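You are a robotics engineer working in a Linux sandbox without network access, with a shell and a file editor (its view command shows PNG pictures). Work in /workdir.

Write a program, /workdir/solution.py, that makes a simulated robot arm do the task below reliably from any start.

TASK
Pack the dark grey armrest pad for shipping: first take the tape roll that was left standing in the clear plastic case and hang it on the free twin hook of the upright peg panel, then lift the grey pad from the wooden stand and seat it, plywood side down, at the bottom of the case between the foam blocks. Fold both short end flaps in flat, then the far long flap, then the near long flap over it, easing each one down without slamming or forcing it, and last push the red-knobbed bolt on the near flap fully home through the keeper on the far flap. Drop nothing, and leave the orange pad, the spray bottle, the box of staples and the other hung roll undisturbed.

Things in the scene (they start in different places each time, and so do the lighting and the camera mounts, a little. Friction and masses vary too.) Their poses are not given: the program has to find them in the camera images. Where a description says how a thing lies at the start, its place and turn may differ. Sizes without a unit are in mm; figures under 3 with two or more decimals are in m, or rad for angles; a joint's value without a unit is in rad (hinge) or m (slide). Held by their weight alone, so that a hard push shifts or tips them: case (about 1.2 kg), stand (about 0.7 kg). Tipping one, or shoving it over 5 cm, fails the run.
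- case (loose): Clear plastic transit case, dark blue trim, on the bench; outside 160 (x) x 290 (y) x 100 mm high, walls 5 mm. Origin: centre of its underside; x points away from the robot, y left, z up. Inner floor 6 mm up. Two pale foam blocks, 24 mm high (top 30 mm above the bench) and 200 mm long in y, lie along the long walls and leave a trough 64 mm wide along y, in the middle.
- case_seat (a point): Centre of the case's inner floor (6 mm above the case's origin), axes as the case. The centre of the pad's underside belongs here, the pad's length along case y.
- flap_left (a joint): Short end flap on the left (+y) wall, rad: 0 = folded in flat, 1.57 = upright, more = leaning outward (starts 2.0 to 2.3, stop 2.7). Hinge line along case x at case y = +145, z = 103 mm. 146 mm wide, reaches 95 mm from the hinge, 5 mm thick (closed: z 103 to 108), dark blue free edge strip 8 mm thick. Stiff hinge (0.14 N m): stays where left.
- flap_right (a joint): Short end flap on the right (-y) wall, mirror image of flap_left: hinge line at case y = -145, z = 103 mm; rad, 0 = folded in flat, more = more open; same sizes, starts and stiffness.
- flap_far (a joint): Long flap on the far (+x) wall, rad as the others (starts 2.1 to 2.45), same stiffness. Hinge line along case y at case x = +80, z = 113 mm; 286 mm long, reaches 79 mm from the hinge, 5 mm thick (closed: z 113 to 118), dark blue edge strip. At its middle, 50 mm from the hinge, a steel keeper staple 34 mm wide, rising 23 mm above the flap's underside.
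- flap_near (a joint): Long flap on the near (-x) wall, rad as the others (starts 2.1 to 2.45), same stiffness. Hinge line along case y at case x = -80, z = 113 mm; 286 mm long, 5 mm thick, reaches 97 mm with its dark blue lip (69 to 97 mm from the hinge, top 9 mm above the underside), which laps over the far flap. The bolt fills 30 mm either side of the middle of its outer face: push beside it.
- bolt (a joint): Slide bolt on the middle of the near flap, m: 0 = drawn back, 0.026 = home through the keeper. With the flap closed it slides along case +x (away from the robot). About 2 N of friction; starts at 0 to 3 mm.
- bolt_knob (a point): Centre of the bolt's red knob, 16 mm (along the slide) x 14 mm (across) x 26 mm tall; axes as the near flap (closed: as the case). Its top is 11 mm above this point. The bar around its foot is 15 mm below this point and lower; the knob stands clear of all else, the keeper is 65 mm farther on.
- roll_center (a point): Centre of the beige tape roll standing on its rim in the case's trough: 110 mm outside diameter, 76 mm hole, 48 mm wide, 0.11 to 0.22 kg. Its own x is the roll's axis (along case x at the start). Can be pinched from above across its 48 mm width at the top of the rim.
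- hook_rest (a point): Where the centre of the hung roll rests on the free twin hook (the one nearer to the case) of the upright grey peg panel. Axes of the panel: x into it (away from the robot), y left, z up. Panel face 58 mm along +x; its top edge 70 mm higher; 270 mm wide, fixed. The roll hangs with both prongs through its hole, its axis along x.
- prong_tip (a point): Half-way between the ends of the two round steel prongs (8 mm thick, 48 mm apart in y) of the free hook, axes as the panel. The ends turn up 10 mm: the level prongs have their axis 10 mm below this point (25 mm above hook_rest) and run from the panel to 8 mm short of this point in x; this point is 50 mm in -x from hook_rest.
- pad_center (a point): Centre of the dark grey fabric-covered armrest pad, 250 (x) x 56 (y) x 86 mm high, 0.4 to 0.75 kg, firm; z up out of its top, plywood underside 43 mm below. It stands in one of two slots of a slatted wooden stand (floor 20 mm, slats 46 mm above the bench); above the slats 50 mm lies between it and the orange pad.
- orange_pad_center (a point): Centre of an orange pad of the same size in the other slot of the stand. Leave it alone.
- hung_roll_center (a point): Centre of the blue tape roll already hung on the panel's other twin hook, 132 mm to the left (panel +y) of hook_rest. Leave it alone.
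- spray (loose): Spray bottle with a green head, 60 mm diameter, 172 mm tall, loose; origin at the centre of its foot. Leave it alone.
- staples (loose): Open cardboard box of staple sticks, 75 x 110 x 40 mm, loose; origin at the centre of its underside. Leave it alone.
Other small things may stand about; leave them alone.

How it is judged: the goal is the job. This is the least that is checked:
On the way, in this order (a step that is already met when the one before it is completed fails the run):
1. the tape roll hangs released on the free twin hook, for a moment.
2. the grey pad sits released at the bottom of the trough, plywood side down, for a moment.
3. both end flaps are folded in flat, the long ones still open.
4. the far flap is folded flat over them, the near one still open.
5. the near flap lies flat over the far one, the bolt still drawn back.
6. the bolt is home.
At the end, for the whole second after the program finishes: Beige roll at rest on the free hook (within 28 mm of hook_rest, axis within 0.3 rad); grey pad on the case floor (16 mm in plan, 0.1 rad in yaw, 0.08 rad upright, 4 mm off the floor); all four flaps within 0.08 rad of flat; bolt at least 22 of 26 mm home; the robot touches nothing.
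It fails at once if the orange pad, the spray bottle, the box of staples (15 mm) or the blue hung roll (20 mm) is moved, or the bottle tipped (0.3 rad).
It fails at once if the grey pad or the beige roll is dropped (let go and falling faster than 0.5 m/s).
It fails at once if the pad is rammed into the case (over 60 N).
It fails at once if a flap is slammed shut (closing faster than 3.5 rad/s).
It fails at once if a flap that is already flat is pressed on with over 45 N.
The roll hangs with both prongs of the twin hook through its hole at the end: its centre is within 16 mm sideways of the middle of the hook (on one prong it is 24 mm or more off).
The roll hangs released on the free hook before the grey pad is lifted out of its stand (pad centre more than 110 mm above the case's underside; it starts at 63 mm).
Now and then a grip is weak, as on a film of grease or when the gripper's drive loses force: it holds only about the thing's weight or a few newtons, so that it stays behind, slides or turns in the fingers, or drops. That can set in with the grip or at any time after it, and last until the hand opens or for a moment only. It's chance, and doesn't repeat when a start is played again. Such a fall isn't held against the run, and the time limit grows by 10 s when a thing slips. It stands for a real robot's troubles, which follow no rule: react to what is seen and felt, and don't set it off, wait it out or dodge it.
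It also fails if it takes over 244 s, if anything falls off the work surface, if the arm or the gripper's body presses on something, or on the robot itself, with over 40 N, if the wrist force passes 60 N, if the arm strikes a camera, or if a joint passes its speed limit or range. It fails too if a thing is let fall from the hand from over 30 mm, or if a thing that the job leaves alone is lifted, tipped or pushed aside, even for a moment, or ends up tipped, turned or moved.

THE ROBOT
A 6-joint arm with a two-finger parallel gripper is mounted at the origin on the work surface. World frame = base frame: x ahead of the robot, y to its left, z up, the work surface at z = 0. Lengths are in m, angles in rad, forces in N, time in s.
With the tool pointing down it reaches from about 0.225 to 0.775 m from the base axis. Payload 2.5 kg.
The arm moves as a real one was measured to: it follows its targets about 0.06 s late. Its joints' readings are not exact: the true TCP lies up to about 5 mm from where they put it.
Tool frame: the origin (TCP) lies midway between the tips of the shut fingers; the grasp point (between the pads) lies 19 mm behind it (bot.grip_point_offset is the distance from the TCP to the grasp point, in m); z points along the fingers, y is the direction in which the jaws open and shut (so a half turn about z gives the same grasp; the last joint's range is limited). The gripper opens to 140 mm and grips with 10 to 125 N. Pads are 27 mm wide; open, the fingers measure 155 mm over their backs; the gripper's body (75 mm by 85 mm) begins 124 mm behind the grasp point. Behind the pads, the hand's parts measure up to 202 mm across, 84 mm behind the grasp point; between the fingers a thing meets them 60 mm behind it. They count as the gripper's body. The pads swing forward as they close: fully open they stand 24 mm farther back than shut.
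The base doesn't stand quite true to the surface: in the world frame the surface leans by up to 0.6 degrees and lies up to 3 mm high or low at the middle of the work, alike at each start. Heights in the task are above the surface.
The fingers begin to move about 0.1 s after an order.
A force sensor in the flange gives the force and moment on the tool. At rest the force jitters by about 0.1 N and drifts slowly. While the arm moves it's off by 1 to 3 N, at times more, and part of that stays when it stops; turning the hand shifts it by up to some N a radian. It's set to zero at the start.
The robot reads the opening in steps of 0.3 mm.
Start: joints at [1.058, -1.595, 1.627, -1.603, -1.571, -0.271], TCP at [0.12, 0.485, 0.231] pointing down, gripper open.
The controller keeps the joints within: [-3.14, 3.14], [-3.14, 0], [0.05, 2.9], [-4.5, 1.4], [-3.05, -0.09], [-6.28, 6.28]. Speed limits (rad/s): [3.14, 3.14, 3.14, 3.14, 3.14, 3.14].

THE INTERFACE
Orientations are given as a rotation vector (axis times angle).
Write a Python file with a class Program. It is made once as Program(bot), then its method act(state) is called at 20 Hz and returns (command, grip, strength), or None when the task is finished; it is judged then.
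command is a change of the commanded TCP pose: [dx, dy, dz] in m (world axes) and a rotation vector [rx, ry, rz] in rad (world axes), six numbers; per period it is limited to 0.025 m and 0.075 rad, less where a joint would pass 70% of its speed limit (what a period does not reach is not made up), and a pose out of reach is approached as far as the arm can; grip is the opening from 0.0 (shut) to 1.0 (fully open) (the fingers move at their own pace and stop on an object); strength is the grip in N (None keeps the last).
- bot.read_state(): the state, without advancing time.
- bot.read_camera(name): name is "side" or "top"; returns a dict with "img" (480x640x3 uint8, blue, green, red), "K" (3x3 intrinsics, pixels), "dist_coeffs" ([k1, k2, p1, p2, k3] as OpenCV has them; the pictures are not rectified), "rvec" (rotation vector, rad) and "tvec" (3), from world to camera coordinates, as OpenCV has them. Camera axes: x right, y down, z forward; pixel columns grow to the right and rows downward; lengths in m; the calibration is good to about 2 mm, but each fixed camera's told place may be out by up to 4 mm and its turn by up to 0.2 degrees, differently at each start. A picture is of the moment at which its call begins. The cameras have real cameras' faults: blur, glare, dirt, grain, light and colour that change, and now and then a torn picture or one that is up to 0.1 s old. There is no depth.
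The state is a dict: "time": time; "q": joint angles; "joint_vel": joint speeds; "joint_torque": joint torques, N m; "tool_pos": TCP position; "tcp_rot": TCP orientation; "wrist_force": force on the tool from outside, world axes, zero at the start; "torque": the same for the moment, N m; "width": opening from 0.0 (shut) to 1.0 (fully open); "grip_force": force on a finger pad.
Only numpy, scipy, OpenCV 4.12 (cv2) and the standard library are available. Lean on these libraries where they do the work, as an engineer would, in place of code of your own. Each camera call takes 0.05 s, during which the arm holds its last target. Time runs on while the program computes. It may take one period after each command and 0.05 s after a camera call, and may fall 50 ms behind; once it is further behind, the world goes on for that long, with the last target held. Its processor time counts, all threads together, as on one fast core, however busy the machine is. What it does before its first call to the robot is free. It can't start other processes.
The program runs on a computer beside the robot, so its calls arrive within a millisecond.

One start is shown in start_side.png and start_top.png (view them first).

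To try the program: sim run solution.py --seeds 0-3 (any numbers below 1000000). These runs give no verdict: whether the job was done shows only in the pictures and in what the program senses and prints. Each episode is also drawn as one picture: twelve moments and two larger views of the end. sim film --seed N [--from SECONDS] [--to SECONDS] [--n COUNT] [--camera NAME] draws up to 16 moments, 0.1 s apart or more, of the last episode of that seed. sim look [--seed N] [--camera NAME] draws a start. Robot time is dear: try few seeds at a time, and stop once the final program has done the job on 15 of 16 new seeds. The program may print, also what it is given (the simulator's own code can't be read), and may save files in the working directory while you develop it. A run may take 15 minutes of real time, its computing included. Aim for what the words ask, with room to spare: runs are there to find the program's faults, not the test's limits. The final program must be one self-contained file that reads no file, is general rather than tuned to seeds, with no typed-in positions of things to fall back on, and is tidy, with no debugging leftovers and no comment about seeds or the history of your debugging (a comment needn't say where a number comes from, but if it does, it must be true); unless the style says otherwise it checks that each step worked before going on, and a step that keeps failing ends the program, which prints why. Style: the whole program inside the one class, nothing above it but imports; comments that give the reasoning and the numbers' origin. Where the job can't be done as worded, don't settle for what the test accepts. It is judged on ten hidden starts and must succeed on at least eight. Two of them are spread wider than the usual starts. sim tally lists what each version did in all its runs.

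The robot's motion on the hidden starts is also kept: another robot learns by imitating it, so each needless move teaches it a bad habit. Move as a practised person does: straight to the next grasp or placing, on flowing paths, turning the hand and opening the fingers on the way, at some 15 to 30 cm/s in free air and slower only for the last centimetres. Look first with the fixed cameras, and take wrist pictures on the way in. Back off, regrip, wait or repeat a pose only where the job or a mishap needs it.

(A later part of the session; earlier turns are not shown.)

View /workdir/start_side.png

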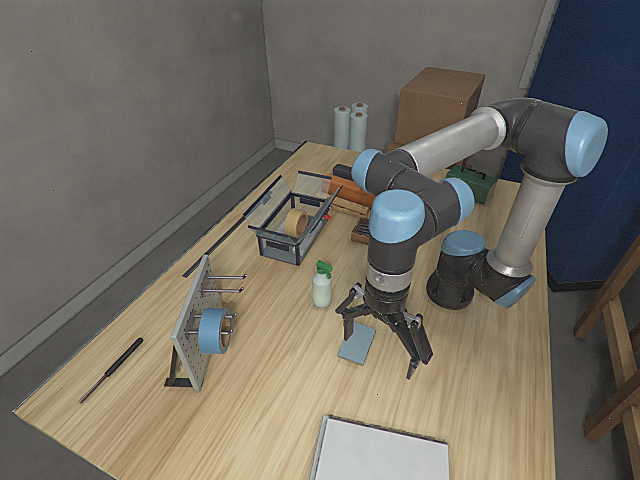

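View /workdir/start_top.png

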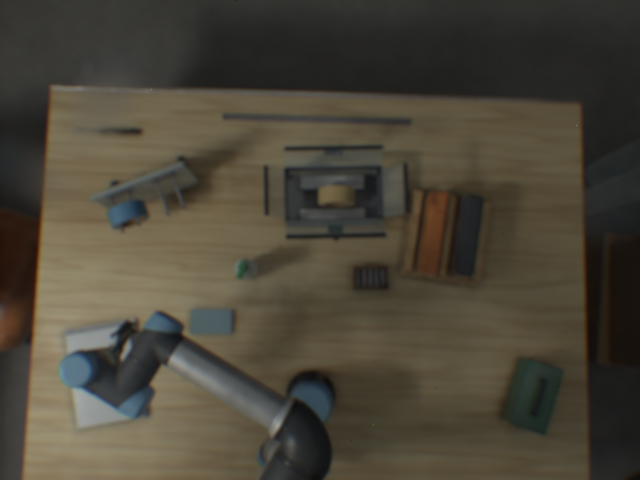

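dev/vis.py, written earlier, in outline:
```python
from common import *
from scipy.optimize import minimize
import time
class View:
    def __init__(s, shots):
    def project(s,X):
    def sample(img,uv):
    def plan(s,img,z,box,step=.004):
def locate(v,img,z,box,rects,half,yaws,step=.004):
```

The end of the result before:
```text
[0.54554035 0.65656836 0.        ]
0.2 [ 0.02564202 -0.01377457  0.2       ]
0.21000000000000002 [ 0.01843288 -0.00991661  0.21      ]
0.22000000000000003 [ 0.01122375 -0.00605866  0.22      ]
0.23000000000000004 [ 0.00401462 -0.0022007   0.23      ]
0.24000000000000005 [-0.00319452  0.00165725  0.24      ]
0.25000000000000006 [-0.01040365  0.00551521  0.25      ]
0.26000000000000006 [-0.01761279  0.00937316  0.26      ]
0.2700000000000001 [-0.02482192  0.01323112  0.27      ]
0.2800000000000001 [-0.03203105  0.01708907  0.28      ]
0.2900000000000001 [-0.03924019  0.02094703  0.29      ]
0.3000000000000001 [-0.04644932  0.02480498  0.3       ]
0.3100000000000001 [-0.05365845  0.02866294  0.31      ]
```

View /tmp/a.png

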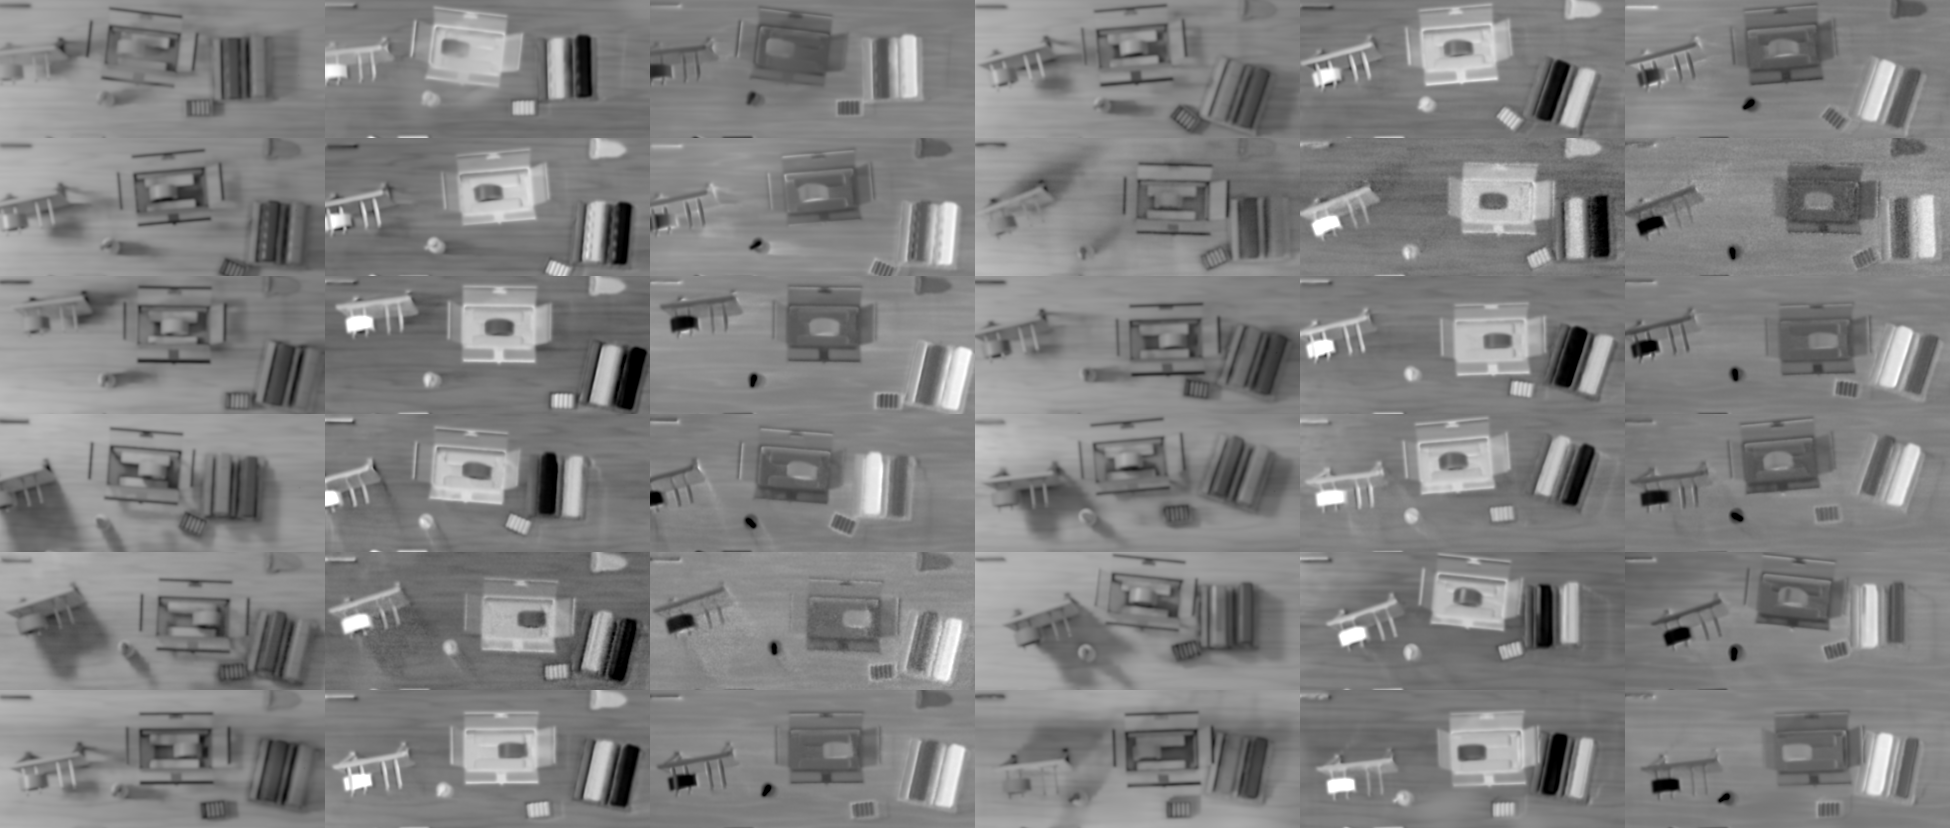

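```bash
cd /workdir/dev; cat >> vis.py <<'E'
from scipy.spatial import ConvexHull
MIX=np.array([[.33,1.3,-.7],[.33,0,1.4],[.33,-1.3,-.7]],np.float32)
def feat(v):
    if not hasattr(v,'f'): v.f=v.img@MIX
    return v.f
def split(a,b,n):
    p=np.linspace(a,b,n+1); return np.stack([p[:-1],p[1:]],1)
T5=np.linspace(.1,.9,5)[:,None]
def across(v,img,segs,offs):
    uv=v.project(segs); a=uv[...,0,:]; d=uv[...,1,:]-a
    L=np.linalg.norm(d,axis=-1)+1e-9; n=d[...,::-1]*[1,-1]/L[...,None]
    pts=a[...,None,:]+T5*d[...,None,:]
    pts=pts[None]+np.reshape(offs,(-1,)+(1,)*pts.ndim)*n[None,...,None,:]
    val=v.sample(img,pts)
    return val.mean(pts.ndim-2),L
def step(v,segs):
    (a,b),L=across(v,feat(v),segs,[-1.,1.])
    return (L*np.sqrt(np.linalg.norm(a-b,axis=-1)+.02)).sum(-1)
def dark(v,segs,gap=3.):
    (a,m,b),L=across(v,v.img,segs,[-gap,0,gap])
    a,m,b=(k[...,1:].mean(-1) for k in (a,m,b))
    r=np.clip(2*(a-m)*(b-m)/(np.abs(a-m)+np.abs(b-m)+1e-6),0,None)*(a>m)
    return (L*np.sqrt(r+.02)).sum(-1)
def ridge(v,segs,gap=2.5):
    (a,m,b),L=across(v,feat(v),segs,[-gap,0,gap])
    return (L*np.sqrt(np.sqrt(np.clip(((a-m)*(b-m)).sum(-1),0,None))+.02)).sum(-1)
def outline(v,world,local,seglen=8):
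    uv=v.project(world); idx=ConvexHull(uv).vertices; out=[]
    for i,j in zip(idx,np.roll(idx,-1)):
        out.append(split(local[i],local[j],int(np.ceil(np.linalg.norm(uv[i]-uv[j])/seglen))))
    return np.concatenate(out)
rng=np.random.default_rng(0)
def climb(score,p0,spread,n=60,it=9):
    p=np.array(p0,float); s=np.array(spread,float)
    for _ in range(it):
        c=p+s*rng.standard_normal((n,len(p))); c[0]=p
        sc=score(c); e=c[np.argsort(-sc)[:n//6]]
        s=.7*np.sqrt(((e-p)**2).mean(0))+.15*s; p=e.mean(0)
    return p,score(p[None])[0]
def place(p,X):
    p=np.asarray(p); X=np.asarray(X,float); sh=p.shape[:-1]+(1,)*(X.ndim-1)
    x,y,z,a=(p[...,i].reshape(sh) for i in range(4)); c,s=np.cos(a),np.sin(a)
    return np.stack([x+c*X[...,0]-s*X[...,1],y+s*X[...,0]+c*X[...,1],z+X[...,2]],-1)
FL=dict(left=((0,1),.145,.103,.073,.090,.004),right=((0,-1),.145,.103,.073,.090,.004),far=((1,0),.08,.113,.143,.074,.004),near=((-1,0),.08,.113,.143,.083,.007))
def strip(name,ang,n=6):
    o,h,z,half,u,w=FL[name]; o=np.array([*o,0.]); t=np.array([-o[1],o[0],0]); ang=np.asarray(ang)[...,None,None,None]
    return split(-half*t,half*t,n)+o*(h-u*np.cos(ang)+w*np.sin(ang))+np.array([0,0,1.])*(z+u*np.sin(ang)+w*np.cos(ang))
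def draw(v,items,box,f=5):
    x,y,w,h=box; im=v.raw[y:y+h,x:x+w]; im=np.clip(im*140/np.median(im),0,255).astype(np.uint8)
    im=cv2.resize(im,None,fx=f,fy=f,interpolation=cv2.INTER_CUBIC)
    for segs,col in items:
        for a,b in (v.project(segs).reshape(-1,2,2)-[x,y]+.5)*f-.5:
            cv2.line(im,tuple((a*16).astype(int).tolist()),tuple((b*16).astype(int).tolist()),col,1,cv2.LINE_AA,4)
    return im
def coarse(v):
    box=(.15,.95,-.8,.85)
    case=locate(v,np.clip(v.blue,-.1,.5),.10,box,[(0,0,.16,.29,1),(0,.175,.146,.06,.2),(0,-.175,.146,.06,.2),(.11,0,.05,.286,.2),(-.11,0,.05,.286,.2)]+[(a*.11,b*.175,.06,.06,-.15) for a in(-1,1) for b in (-1,1)],.25,np.arange(-.5,.51,.05),.005)
    pan=locate(v,v.blue,.19,(.25,.95,-.8,.85),[(0,.132,.048,.11,1),(0,.132,.13,.17,-1),(.06,.066,.02,.27,.5),(.09,.066,.02,.27,-.5)],.25,np.arange(-.5,.9,.05),.005)
    pad=max([locate(v,v.blue,.09,box,[(0,0,.25,.056,1),(0,s*.106,.25,.056,-1)],.2,np.arange(-.9,.6,.05),.005)+(s,) for s in (-1,1)])
    return case,pan,pad
def boxl(sx,sy,z,cx=0,cy=0):
    c=np.array([[sx,sy,z],[sx,-sy,z],[-sx,-sy,z],[-sx,sy,z]])+[cx,cy,0];return np.stack([c,np.roll(c,1,0)],1)
E
cat > t2.py <<'E'
from vis import *
A=[];R={}
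for i in range(24):
    d=load(i);v=View(d['top']);t=time.time()
    c,p,g=coarse(v);R[i]=c,p,g;print(i,np.round(c,3),np.round(p,3),np.round(g,3),round(time.time()-t,2))
    P=lambda k:[k[1],k[2],0,k[3]]
    A.append(draw(v,[(place(P(c),boxl(.08,.145,.1)),(0,0,255)),(place(P(p),boxl(.006,.135,.235,.064,.066)),(0,0,255)),(place(P(g),boxl(.125,.028,.1)),(0,255,0))],(50,100,500,240),1))
cv2.imwrite('/tmp/a.png',grid(A,4));pickle.dump(R,open('coarse.pkl','wb'))
E
python3 t2.py
```

View /tmp/a.png

```text
0 [ 0.421  0.605  0.075 -0.1  ] [0.397 0.52  0.46  0.15 ] [ 0.829  0.53  -0.285  0.05  -1.   ] 2.46
1 [0.461 0.15  0.485 0.2  ] [0.591 0.46  0.43  0.3  ] [ 0.833  0.58  -0.355 -0.15  -1.   ] 2.43
2 [0.449 0.6   0.015 0.1  ] [0.46  0.525 0.39  0.3  ] [1.127 0.365 0.73  0.    1.   ] 2.41
3 [0.421 0.15  0.475 0.2  ] [0.588 0.415 0.43  0.2  ] [ 0.905  0.52  -0.35   0.05  -1.   ] 2.58
4 [ 0.423  0.595 -0.04   0.1  ] [0.41 0.49 0.45 0.25] [ 1.202  0.28   0.74  -0.15   1.   ] 2.6
5 [0.391 0.15  0.48  0.2  ] [0.52  0.57  0.275 0.35 ] [ 0.808  0.42  -0.47  -0.5    1.   ] 2.74
6 [ 0.495  0.555 -0.15  -0.05 ] [0.647 0.495 0.395 0.4  ] [ 0.896  0.44  -0.455  0.05  -1.   ] 2.78
7 [ 0.449  0.585  0.01  -0.05 ] [0.593 0.515 0.33  0.25 ] [ 0.992  0.265  0.745 -0.25   1.   ] 2.81
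8 [ 0.406  0.605 -0.05  -0.   ] [0.605 0.615 0.355 0.15 ] [ 1.306  0.29   0.75  -0.2    1.   ] 2.81
9 [0.337 0.15  0.475 0.2  ] [0.481 0.51  0.31  0.35 ] [ 0.817  0.39  -0.44  -0.4    1.   ] 2.83
10 [0.391 0.15  0.5   0.2  ] [0.571 0.54  0.415 0.3  ] [ 0.935  0.445 -0.545 -0.3    1.   ] 2.78
11 [ 0.338  0.545 -0.105 -0.1  ] [ 0.183  0.585 -0.56   0.85 ] [ 0.62   0.495 -0.51   0.     1.   ] 2.81
12 [0.44  0.15  0.485 0.2  ] [0.621 0.49  0.49  0.3  ] [ 0.9    0.515 -0.35  -0.05   1.   ] 2.81
13 [0.44  0.15  0.495 0.2  ] [0.453 0.505 0.395 0.4  ] [ 0.791  0.435 -0.345 -0.1   -1.   ] 2.71
14 [0.391 0.15  0.49  0.2  ] [0.513 0.475 0.37  0.15 ] [ 0.817  0.595 -0.37  -0.35  -1.   ] 2.8
15 [0.397 0.15  0.475 0.2  ] [0.565 0.59  0.28  0.4  ] [ 0.772  0.435 -0.395 -0.4   -1.   ] 2.87
16 [0.355 0.15  0.485 0.2  ] [0.573 0.55  0.375 0.35 ] [ 0.814  0.44  -0.445 -0.25  -1.   ] 2.83
17 [ 0.392  0.59   0.02  -0.05 ] [0.589 0.62  0.335 0.3  ] [ 0.859  0.455 -0.48  -0.05   1.   ] 2.76
18 [0.365 0.15  0.495 0.2  ] [0.6   0.505 0.295 0.4  ] [ 0.781  0.55  -0.44   0.     1.   ] 2.79
19 [0.429 0.15  0.505 0.2  ] [0.48 0.55 0.39 0.3 ] [ 0.891  0.42  -0.32  -0.35  -1.   ] 2.84
20 [0.429 0.15  0.495 0.2  ] [0.552 0.46  0.365 0.25 ] [ 0.886  0.48  -0.455 -0.25  -1.   ] 2.9
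21 [0.396 0.15  0.5   0.2  ] [0.536 0.45  0.305 0.35 ] [0.968 0.325 0.74  0.    1.   ] 2.83
22 [ 0.396  0.565 -0.105  0.05 ] [0.622 0.43  0.33  0.15 ] [ 0.899  0.485 -0.48  -0.2    1.   ] 2.83
23 [ 0.349  0.645 -0.045 -0.1  ] [0.467 0.46  0.395 0.25 ] [ 1.068  0.3    0.745 -0.15   1.   ] 2.8
```

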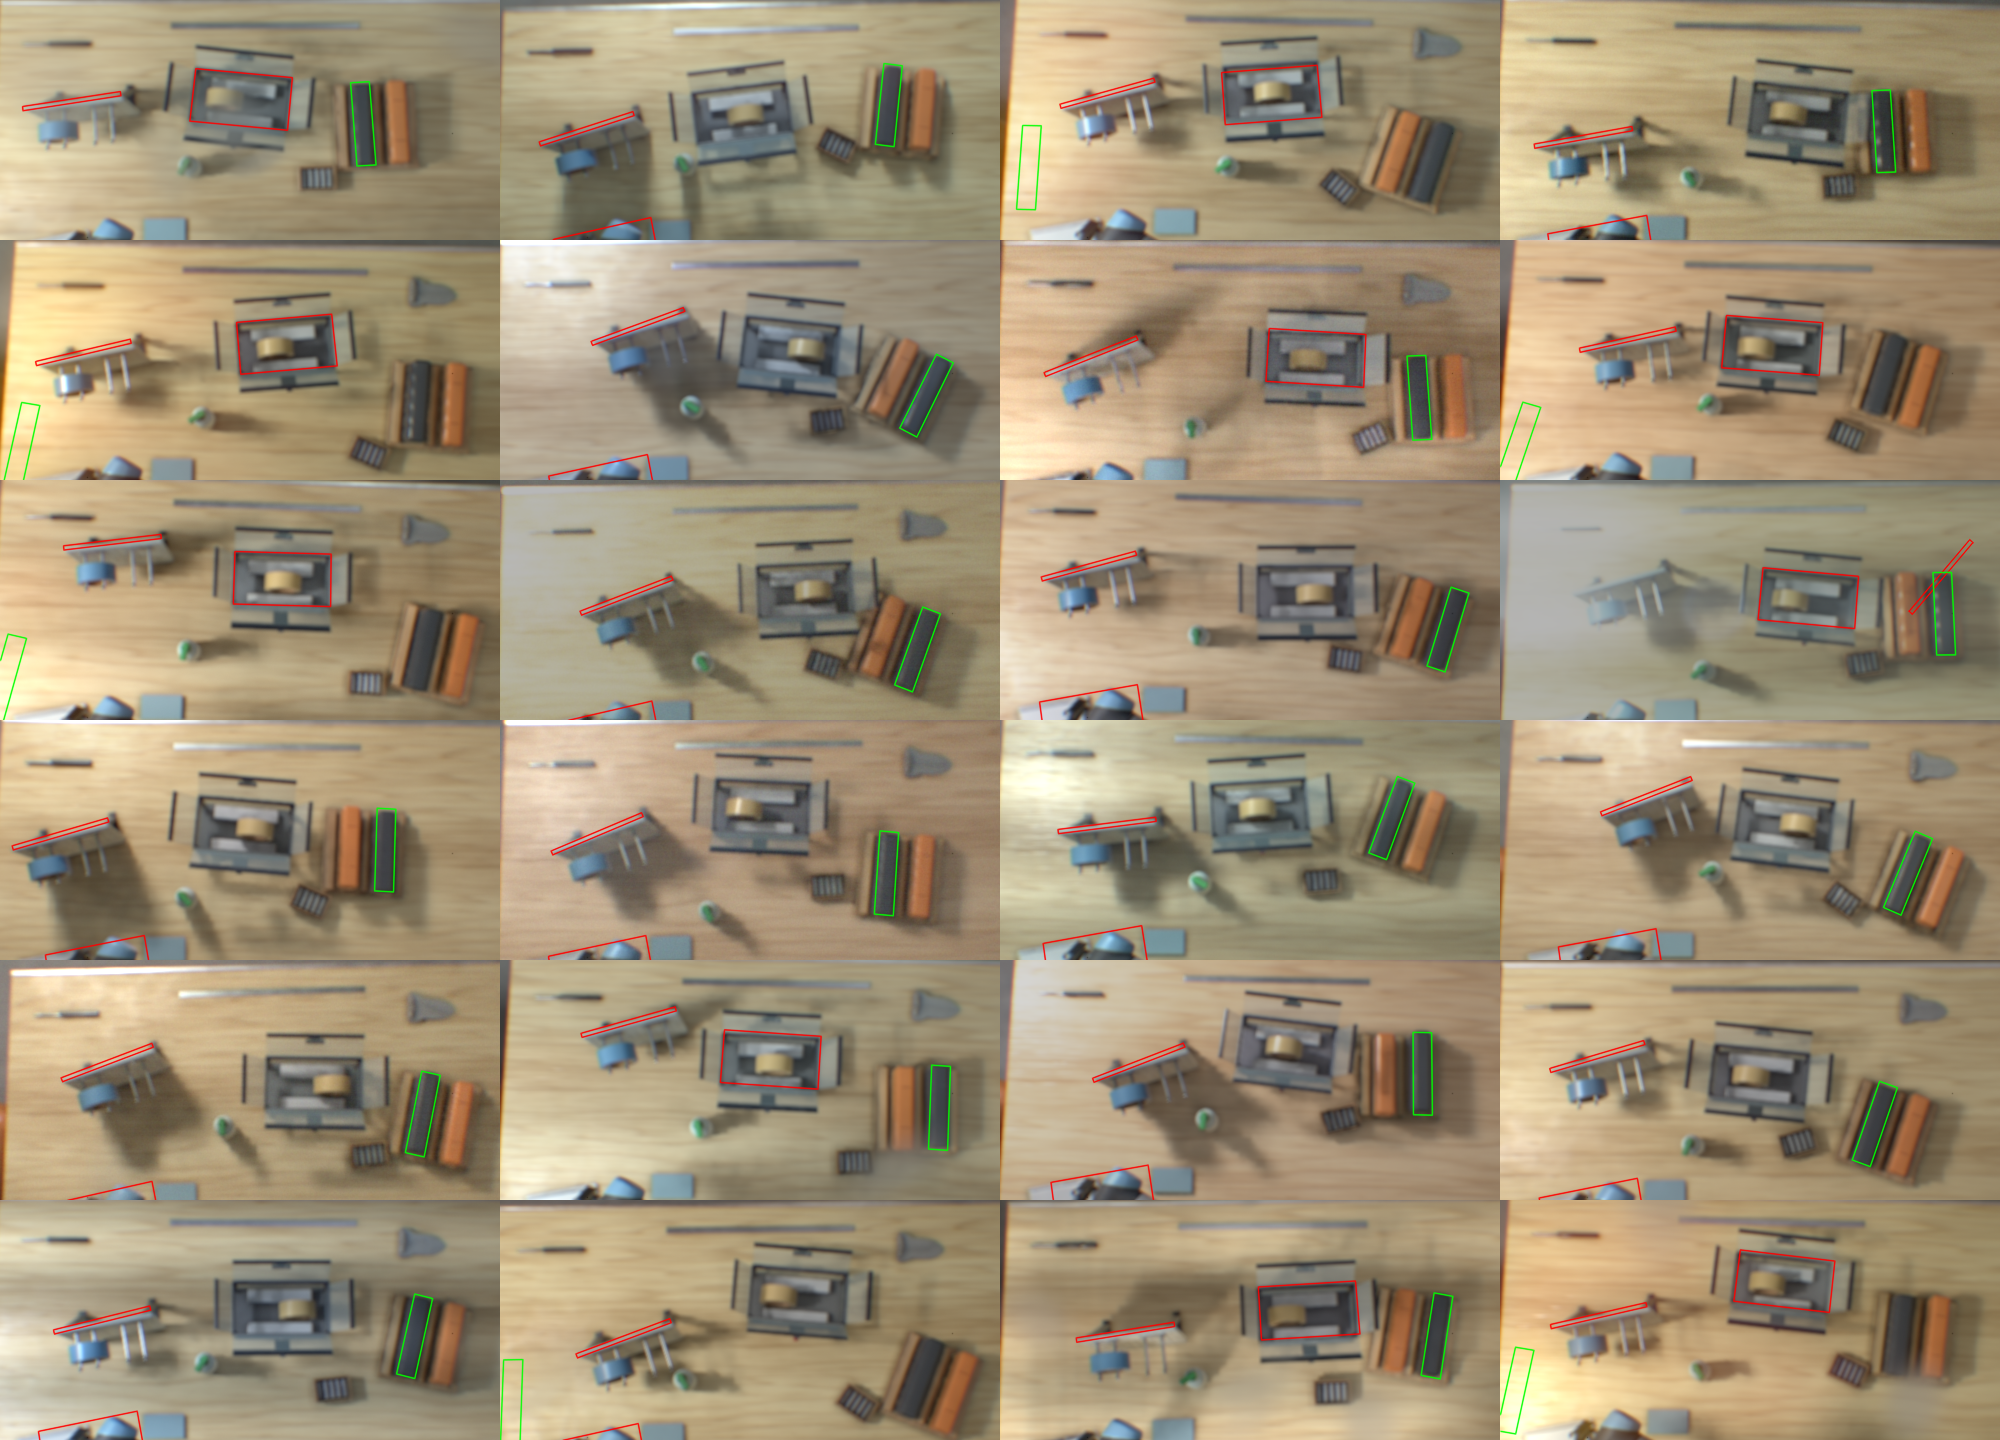

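```bash
cd /workdir/dev; cat >> vis.py <<'E'
STEP=.008
XS=np.arange(.10,1.0,STEP);YS=np.arange(-.8,.8,STEP)
GX,GY=np.meshgrid(XS,YS,indexing='ij')
REACH=(np.hypot(GX,GY)<.80)&(GX>.3)&(abs(GY)<.66)
def planv(v,img,z): return v.sample(cv2.blur(img,(3,3)),v.project(np.dstack([GX,GY,0*GX+z])))
def match(m,rects,a):
    n=int(max(np.hypot(abs(r[0])+r[2]/2,abs(r[1])+r[3]/2) for r in rects)/STEP)+1
    X,Y=np.mgrid[-n:n+1,-n:n+1]*STEP
    u=X*np.cos(a)+Y*np.sin(a); w=-X*np.sin(a)+Y*np.cos(a); T=0
    for cx,cy,sx,sy,val in rects:
        r=np.clip((sx/2-abs(u-cx))/STEP+.5,0,1)*np.clip((sy/2-abs(w-cy))/STEP+.5,0,1)
        T=T+val*r/r.sum()
    return cv2.filter2D(m,-1,T.astype(np.float32),borderType=cv2.BORDER_REPLICATE)
def best(fn,yaws):
    sc=np.array([np.where(REACH,fn(a),-9) for a in yaws]); k,i,j=np.unravel_index(sc.argmax(),sc.shape)
    return np.array([XS[i],YS[j],0,yaws[k]]),sc.max()
def coarse(top,side):
    m=np.clip(planv(top,top.blue,.1),-.05,.5)
    case=best(lambda a:match(m,[(0,0,.16,.29,1),(0,0,.146,.41,.3),(0,0,.27,.286,.3),(0,0,.32,.44,-1.4)],a),np.arange(-.48,.5,.06))
    m=planv(top,top.blue,.09)
    o=lambda a:match(m,[(0,0,.25,.056,1),(0,0,.30,.11,-1)],a)
    def pad(a):
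        r=o(a); d=np.array([-np.sin(a),np.cos(a)])*.106/STEP
        return np.minimum(r,np.maximum(*[-shift(r,s*d,order=1) for s in(-1,1)]))
    pad=best(pad,np.arange(-1,.7,.07))
    m=np.minimum(*[match(planv(v,v.blue-v.red,.175),[(0,0,.056,.08,1),(0,0,.15,.2,-1)],.3) for v in (top,side)])
    roll=best(lambda a:m,[.3])
    return case,roll,pad
from scipy.ndimage import shift
def ring(n=20):
    a=np.arange(n)*2*np.pi/n
    return np.concatenate([np.c_[0*a+x,.055*np.cos(a),.055*np.sin(a)] for x in(-.024,.024)])
G=dict(H=.165,th=.012,py=.066)
def panel_score(v,p,G=G):
    H=G['H'];x0=.058;x1=x0+G['th'];y0=G['py']-.135;y1=G['py']+.135;t=H+.07
    E=np.concatenate([split(np.array(a),np.array(b),n) for a,b,n in [((x0,y0,t),(x0,y1,t),6),((x1,y0,t),(x1,y1,t),6),((x0,y0,0),(x0,y0,t),3)]+
      ([((x0,y1,0),(x0,y1,t),4),((x1,y1,0),(x1,y1,t),4)] if v.eye[1]>.5 else [((x0,y1,0),(x0,y1,t),3)][:0])])
    pr=np.concatenate([split(np.array([-.042,y,H+.025]),np.array([.05,y,H+.025]),3) for y in(-.024,.024)])
    loc=ring()+[G.get('rx',0),.132,H]
    ol=outline(v,place(p[0],loc),loc)
    if p.shape[0]==1: panel_score.last=np.concatenate([E,pr,ol])
    return step(v,place(p,np.concatenate([E,ol])))+2*ridge(v,place(p,pr))
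CG=dict(rx=.078,rz=.103,ry=.143,ez=.097,px=.077,py=.142)
def case_parts(v,CG=CG):
    S=lambda a,b,n:split(np.array(a,float),np.array(b,float),n)
    rx,rz,ry,ez,px,py=(CG[k] for k in('rx','rz','ry','ez','px','py'))
    if v.eye[1]>.5:
        D=[S((rx,-.14,rz),(rx,.12,rz),6),S((-.07,-ry,ez),(.07,-ry,ez),3),S((px,-py,.02),(px,-py,.09),2),S((px,py,0),(px,py,.09),2),S((-px,py,0),(-px,py,.09),2)]
        E=[S((-.08,.145,0),(.08,.145,0),4),S((-.08,-.145,0),(-.08,.145,0),6)]
    else:
        D=[S((rx,-.14,rz),(rx,.14,rz),6),S((-.07,-ry,ez),(.07,-ry,ez),3),S((-.07,ry,ez),(.07,ry,ez),3)]
        E=[S((x,-.1,z),(x,.1,z),4) for x,z in((-.032,.03),)]+[S((x0,y,.03),(x1,y,.03),1) for x0,x1 in((.032,.07),(-.032,-.06)) for y in(-.1,.1)]
        E+=[S((x*.08,y*.143,.113),(x*.125,y*.143,.17),1) for x in(-1,1) for y in (-1,1)]
    return np.concatenate(D),np.concatenate(E)
ANG=np.arange(1.85,2.66,.02)
def case_score(v,p,ang,CG=CG):
    D,E=case_parts(v,CG)
    names=list(FL) if v.eye[1]<.5 else ['left','right','far']
    st=np.concatenate([strip(n,ang[n]) for n in names],-3)
    if p.shape[0]==1: case_score.last=np.concatenate([D,E,st.reshape(-1,2,3)])
    return dark(v,place(p,D))+step(v,place(p,E))
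def place2(p,X):
    x,y,z,a=(p[:,i,None,None] for i in range(4)); c,s=np.cos(a),np.sin(a)
    return np.stack([x+c*X[...,0]-s*X[...,1],y+s*X[...,0]+c*X[...,1],z+X[...,2]],-1)
def case_full(v,q,CG=CG):
    D,E=case_parts(v,CG)
    names=list(FL) if v.eye[1]<.5 else ['left','right','far']
    st=np.concatenate([strip(n,q[:,4+k]) for k,n in enumerate(names)],1)
    if len(q)==1: case_full.last=np.concatenate([D,E,st[0]])
    return dark(v,place(q[:,:4],D))+step(v,place(q[:,:4],E))+dark(v,place2(q,st))
def angles(v,p):
    return [ANG[np.argmax(dark(v,place(p,strip(n,ANG))))] for n in FL]
E
cat > t3.py <<'E'
from vis import *
A=[];B=[];R={}
for i in range(24):
    d=load(i);top=View(d['top']);side=View(d['side']);t=time.time()
    (c,s1),(r,s2),(g,s3)=coarse(top,side);t1=time.time()-t
    q=np.r_[c,angles(top,c)]
    q,_=climb(lambda q:case_full(top,q),q,[.004,.004,0,.03,.04,.04,.04,.04]);q[4:]=angles(top,q[:4])
    q,_=climb(lambda q:case_full(top,q),q,[.002,.002,0,.01,.02,.02,.02,.02]);A.append(draw(top,[(place(q[:4],case_full.last),(0,0,255))],(*(top.project(q[:3])-[85,70]).astype(int),170,130),3))
    qs,_=climb(lambda q:case_full(side,q),q,[.006,.008,0,.005,.01,.01,.01,0])
    qs,_=climb(lambda q:case_full(side,q),qs,[.002,.002,0,.01,.03,.03,.03,0]);B.append(draw(side,[(place(qs[:4],case_full.last),(0,0,255))],(*(side.project(q[:3])-[65,75]).astype(int),130,120),4))
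    print(i,np.round([s1,s2,s3],2),q.round(3),((qs-q)*1000).round(),round(t1,2),round(time.time()-t,2));R[i]=dict(c=q,cs=qs,r=r,g=g)
cv2.imwrite('/tmp/a.png',grid(A[:12],4));cv2.imwrite('/tmp/b.png',grid(B[:12],4));pickle.dump(R,open('coarse.pkl','wb'))
for i in R: print(i,R[i]['r'].round(3),R[i]['g'].round(3))
E
python3 t3.py
```

View /tmp/a.png

View /tmp/b.png

```text
0 [0.2  0.51 0.2 ] [0.562 0.028 0.    0.523 2.354 1.89  2.201 2.009] [  9.  -5.   0.   5. -20. -12. -22.   0.] 0.77 1.22
1 [0.23 0.72 0.2 ] [0.498 0.08  0.    0.106 2.127 2.113 2.166 2.558] [  34.   -3.    0.    4.    5. -193.   51.    0.] 0.75 1.15
2 [0.19 0.59 0.2 ] [0.542 0.008 0.    0.084 2.027 2.152 2.279 1.987] [  3.   1.   0.  11.  57. -75. 121.  -0.] 0.77 1.18
3 [0.19 0.71 0.19] [ 0.548 -0.232  0.     0.042  2.253  1.853  2.538  2.096] [ 15.  23.   0. -33. -85.  19.  37.   0.] 0.78 1.19
4 [0.22 0.52 0.21] [ 0.562 -0.044  0.     0.089  2.26   1.996  2.125  1.846] [  9.  16.   0.   5. -92. -35. -56.   0.] 0.77 1.17
5 [0.19 0.6  0.18] [ 0.541 -0.071  0.    -0.119  2.301  2.042  1.911  1.923] [   6.    9.    0.    6.  -14. -102.  -33.   -0.] 0.79 1.18
6 [0.19 0.78 0.19] [ 0.595 -0.205  0.    -0.447  2.339  1.841  2.469  1.894] [ -9. -12.   0.  -4.  16. -95.  -5.   0.] 0.76 1.16
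7 [0.21 0.71 0.21] [ 0.56   0.015  0.    -0.063  1.964  2.248  2.628  1.982] [  19.    2.    0.   -6.   20.  -59. -119.    0.] 0.77 1.17
8 [0.18 0.69 0.2 ] [ 0.582 -0.05   0.    -0.01   2.091  2.047  1.848  2.165] [ 17.  -2.   0.  -6.  -4. -86.  -7.  -0.] 0.78 1.16
9 [0.15 0.68 0.18] [ 0.563 -0.116  0.     0.022  2.115  2.131  2.641  2.142] [  6.  17.   0.   0. -30.  63.  88.   0.] 0.74 1.12
10 [0.17 0.58 0.2 ] [ 0.533 -0.119  0.     0.027  2.07   2.142  2.361  2.14 ] [   7.   15.    0.   -6.  -32.    9. -232.   -0.] 0.77 1.15
11 [0.16 0.21 0.13] [ 0.522 -0.104  0.    -0.11   2.037  2.225  2.616  1.901] [ 26.   4.   0.  -3.  -5. 143. -94.   0.] 0.75 1.15
12 [0.21 0.72 0.19] [ 0.552  0.068  0.    -0.077  2.343  1.964  2.22   1.871] [ 3.  6.  0. 20. 49. 13. -5.  0.] 0.76 1.16
13 [0.22 0.62 0.19] [ 0.587 -0.003  0.     0.388  2.005  1.908  2.241  1.998] [  -2.   -2.    0.   10.   24. -103.  -32.   -0.] 0.75 1.17
14 [0.2  0.58 0.19] [0.57  0.021 0.    0.086 2.048 2.209 1.82  2.343] [-14.  -2.   0.   4. -10.  -8. -23.  -0.] 0.76 1.16
15 [0.19 0.7  0.18] [ 0.553 -0.028  0.    -0.115  2.113  1.934  2.23   1.887] [ -7.   5.   0.  -7. -35. -62.  44.   0.] 0.77 1.16
16 [0.17 0.63 0.18] [ 0.507 -0.128  0.    -0.036  2.301  2.211  2.004  1.858] [ 38.   5.   0.   7.  43. -34. 204.   0.] 0.79 1.21
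17 [0.18 0.64 0.18] [0.65  0.441 0.    0.476 2.255 1.819 2.21  2.119] [-25.   6.   0. -11.  36.  14.  -0.  -0.] 0.77 1.19
18 [0.2  0.66 0.16] [ 0.593 -0.033  0.    -0.099  1.994  2.03   2.136  1.808] [ -5.   8.   0.  64.   4. -33. -42.   0.] 0.76 1.17
19 [0.2  0.59 0.2 ] [ 0.552  0.021  0.    -0.103  2.274  2.193  2.55   1.997] [  15.   -4.    0.    0.  -39.   14. -350.    0.] 0.78 1.18
20 [0.19 0.64 0.21] [ 0.546 -0.057  0.     0.005  2.036  2.182  2.654  2.059] [22.  5.  0.  3.  6. 19. -1. -0.] 0.77 1.17
21 [0.19 0.63 0.22] [ 0.604 -0.103  0.    -0.091  2.077  2.12   2.016  1.825] [ 11.   1.   0. -11. -45. 105.  69.   0.] 0.77 1.17
22 [0.19 0.72 0.2 ] [ 0.601 -0.155  0.    -0.411  2.346  2.037  1.829  2.185] [ -10.    2.    0.   21.   82.  -37. -108.   -0.] 0.77 1.18
23 [0.18 0.53 0.2 ] [ 0.594 -0.103  0.     0.5    2.66   2.181  2.066  1.873] [ 12.  -3.   0. -11.  37.   1.  20.   0.] 0.78 1.17
0 [0.5 0.6 0.  0.3] [ 0.532 -0.288  0.     0.05 ]
1 [0.428 0.552 0.    0.3  ] [ 0.58 -0.36  0.   -0.16]
2 [0.484 0.528 0.    0.3  ] [ 0.404 -0.472  0.    -0.3  ]
3 [0.396 0.56  0.    0.3  ] [ 0.516 -0.352  0.     0.05 ]
4 [0.46  0.584 0.    0.3  ] [ 0.428 -0.44   0.    -0.09 ]
5 [0.532 0.408 0.    0.3  ] [ 0.428 -0.472  0.    -0.44 ]
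6 [0.452 0.528 0.    0.3  ] [ 0.444 -0.456  0.     0.05 ]
7 [0.492 0.472 0.    0.3  ] [ 0.508 -0.336  0.    -0.3  ]
8 [0.604 0.488 0.    0.3  ] [ 0.412 -0.488  0.    -0.23 ]
9 [0.46 0.44 0.   0.3 ] [ 0.388 -0.44   0.    -0.37 ]
10 [0.508 0.544 0.    0.3  ] [ 0.444 -0.544  0.    -0.3  ]
11 [ 0.452 -0.008  0.     0.3  ] [ 0.5   -0.512  0.    -0.02 ]
12 [0.452 0.624 0.    0.3  ] [ 0.516 -0.352  0.    -0.02 ]
13 [0.452 0.528 0.    0.3  ] [ 0.436 -0.352  0.    -0.16 ]
14 [0.468 0.504 0.    0.3  ] [ 0.588 -0.368  0.    -0.37 ]
15 [0.54  0.408 0.    0.3  ] [ 0.436 -0.4    0.    -0.44 ]
16 [0.516 0.504 0.    0.3  ] [ 0.436 -0.448  0.    -0.23 ]
17 [0.596 0.464 0.    0.3  ] [ 0.46 -0.48  0.   -0.02]
18 [0.46  0.416 0.    0.3  ] [ 0.548 -0.44   0.    -0.02 ]
19 [0.516 0.52  0.    0.3  ] [ 0.42  -0.328  0.    -0.3  ]
20 [0.436 0.496 0.    0.3  ] [ 0.476 -0.456  0.    -0.23 ]
21 [0.404 0.424 0.    0.3  ] [ 0.372 -0.464  0.    -0.44 ]
22 [0.42  0.464 0.    0.3  ] [ 0.492 -0.48   0.    -0.16 ]
23 [0.428 0.528 0.    0.3  ] [ 0.492 -0.4    0.    -0.09 ]
```

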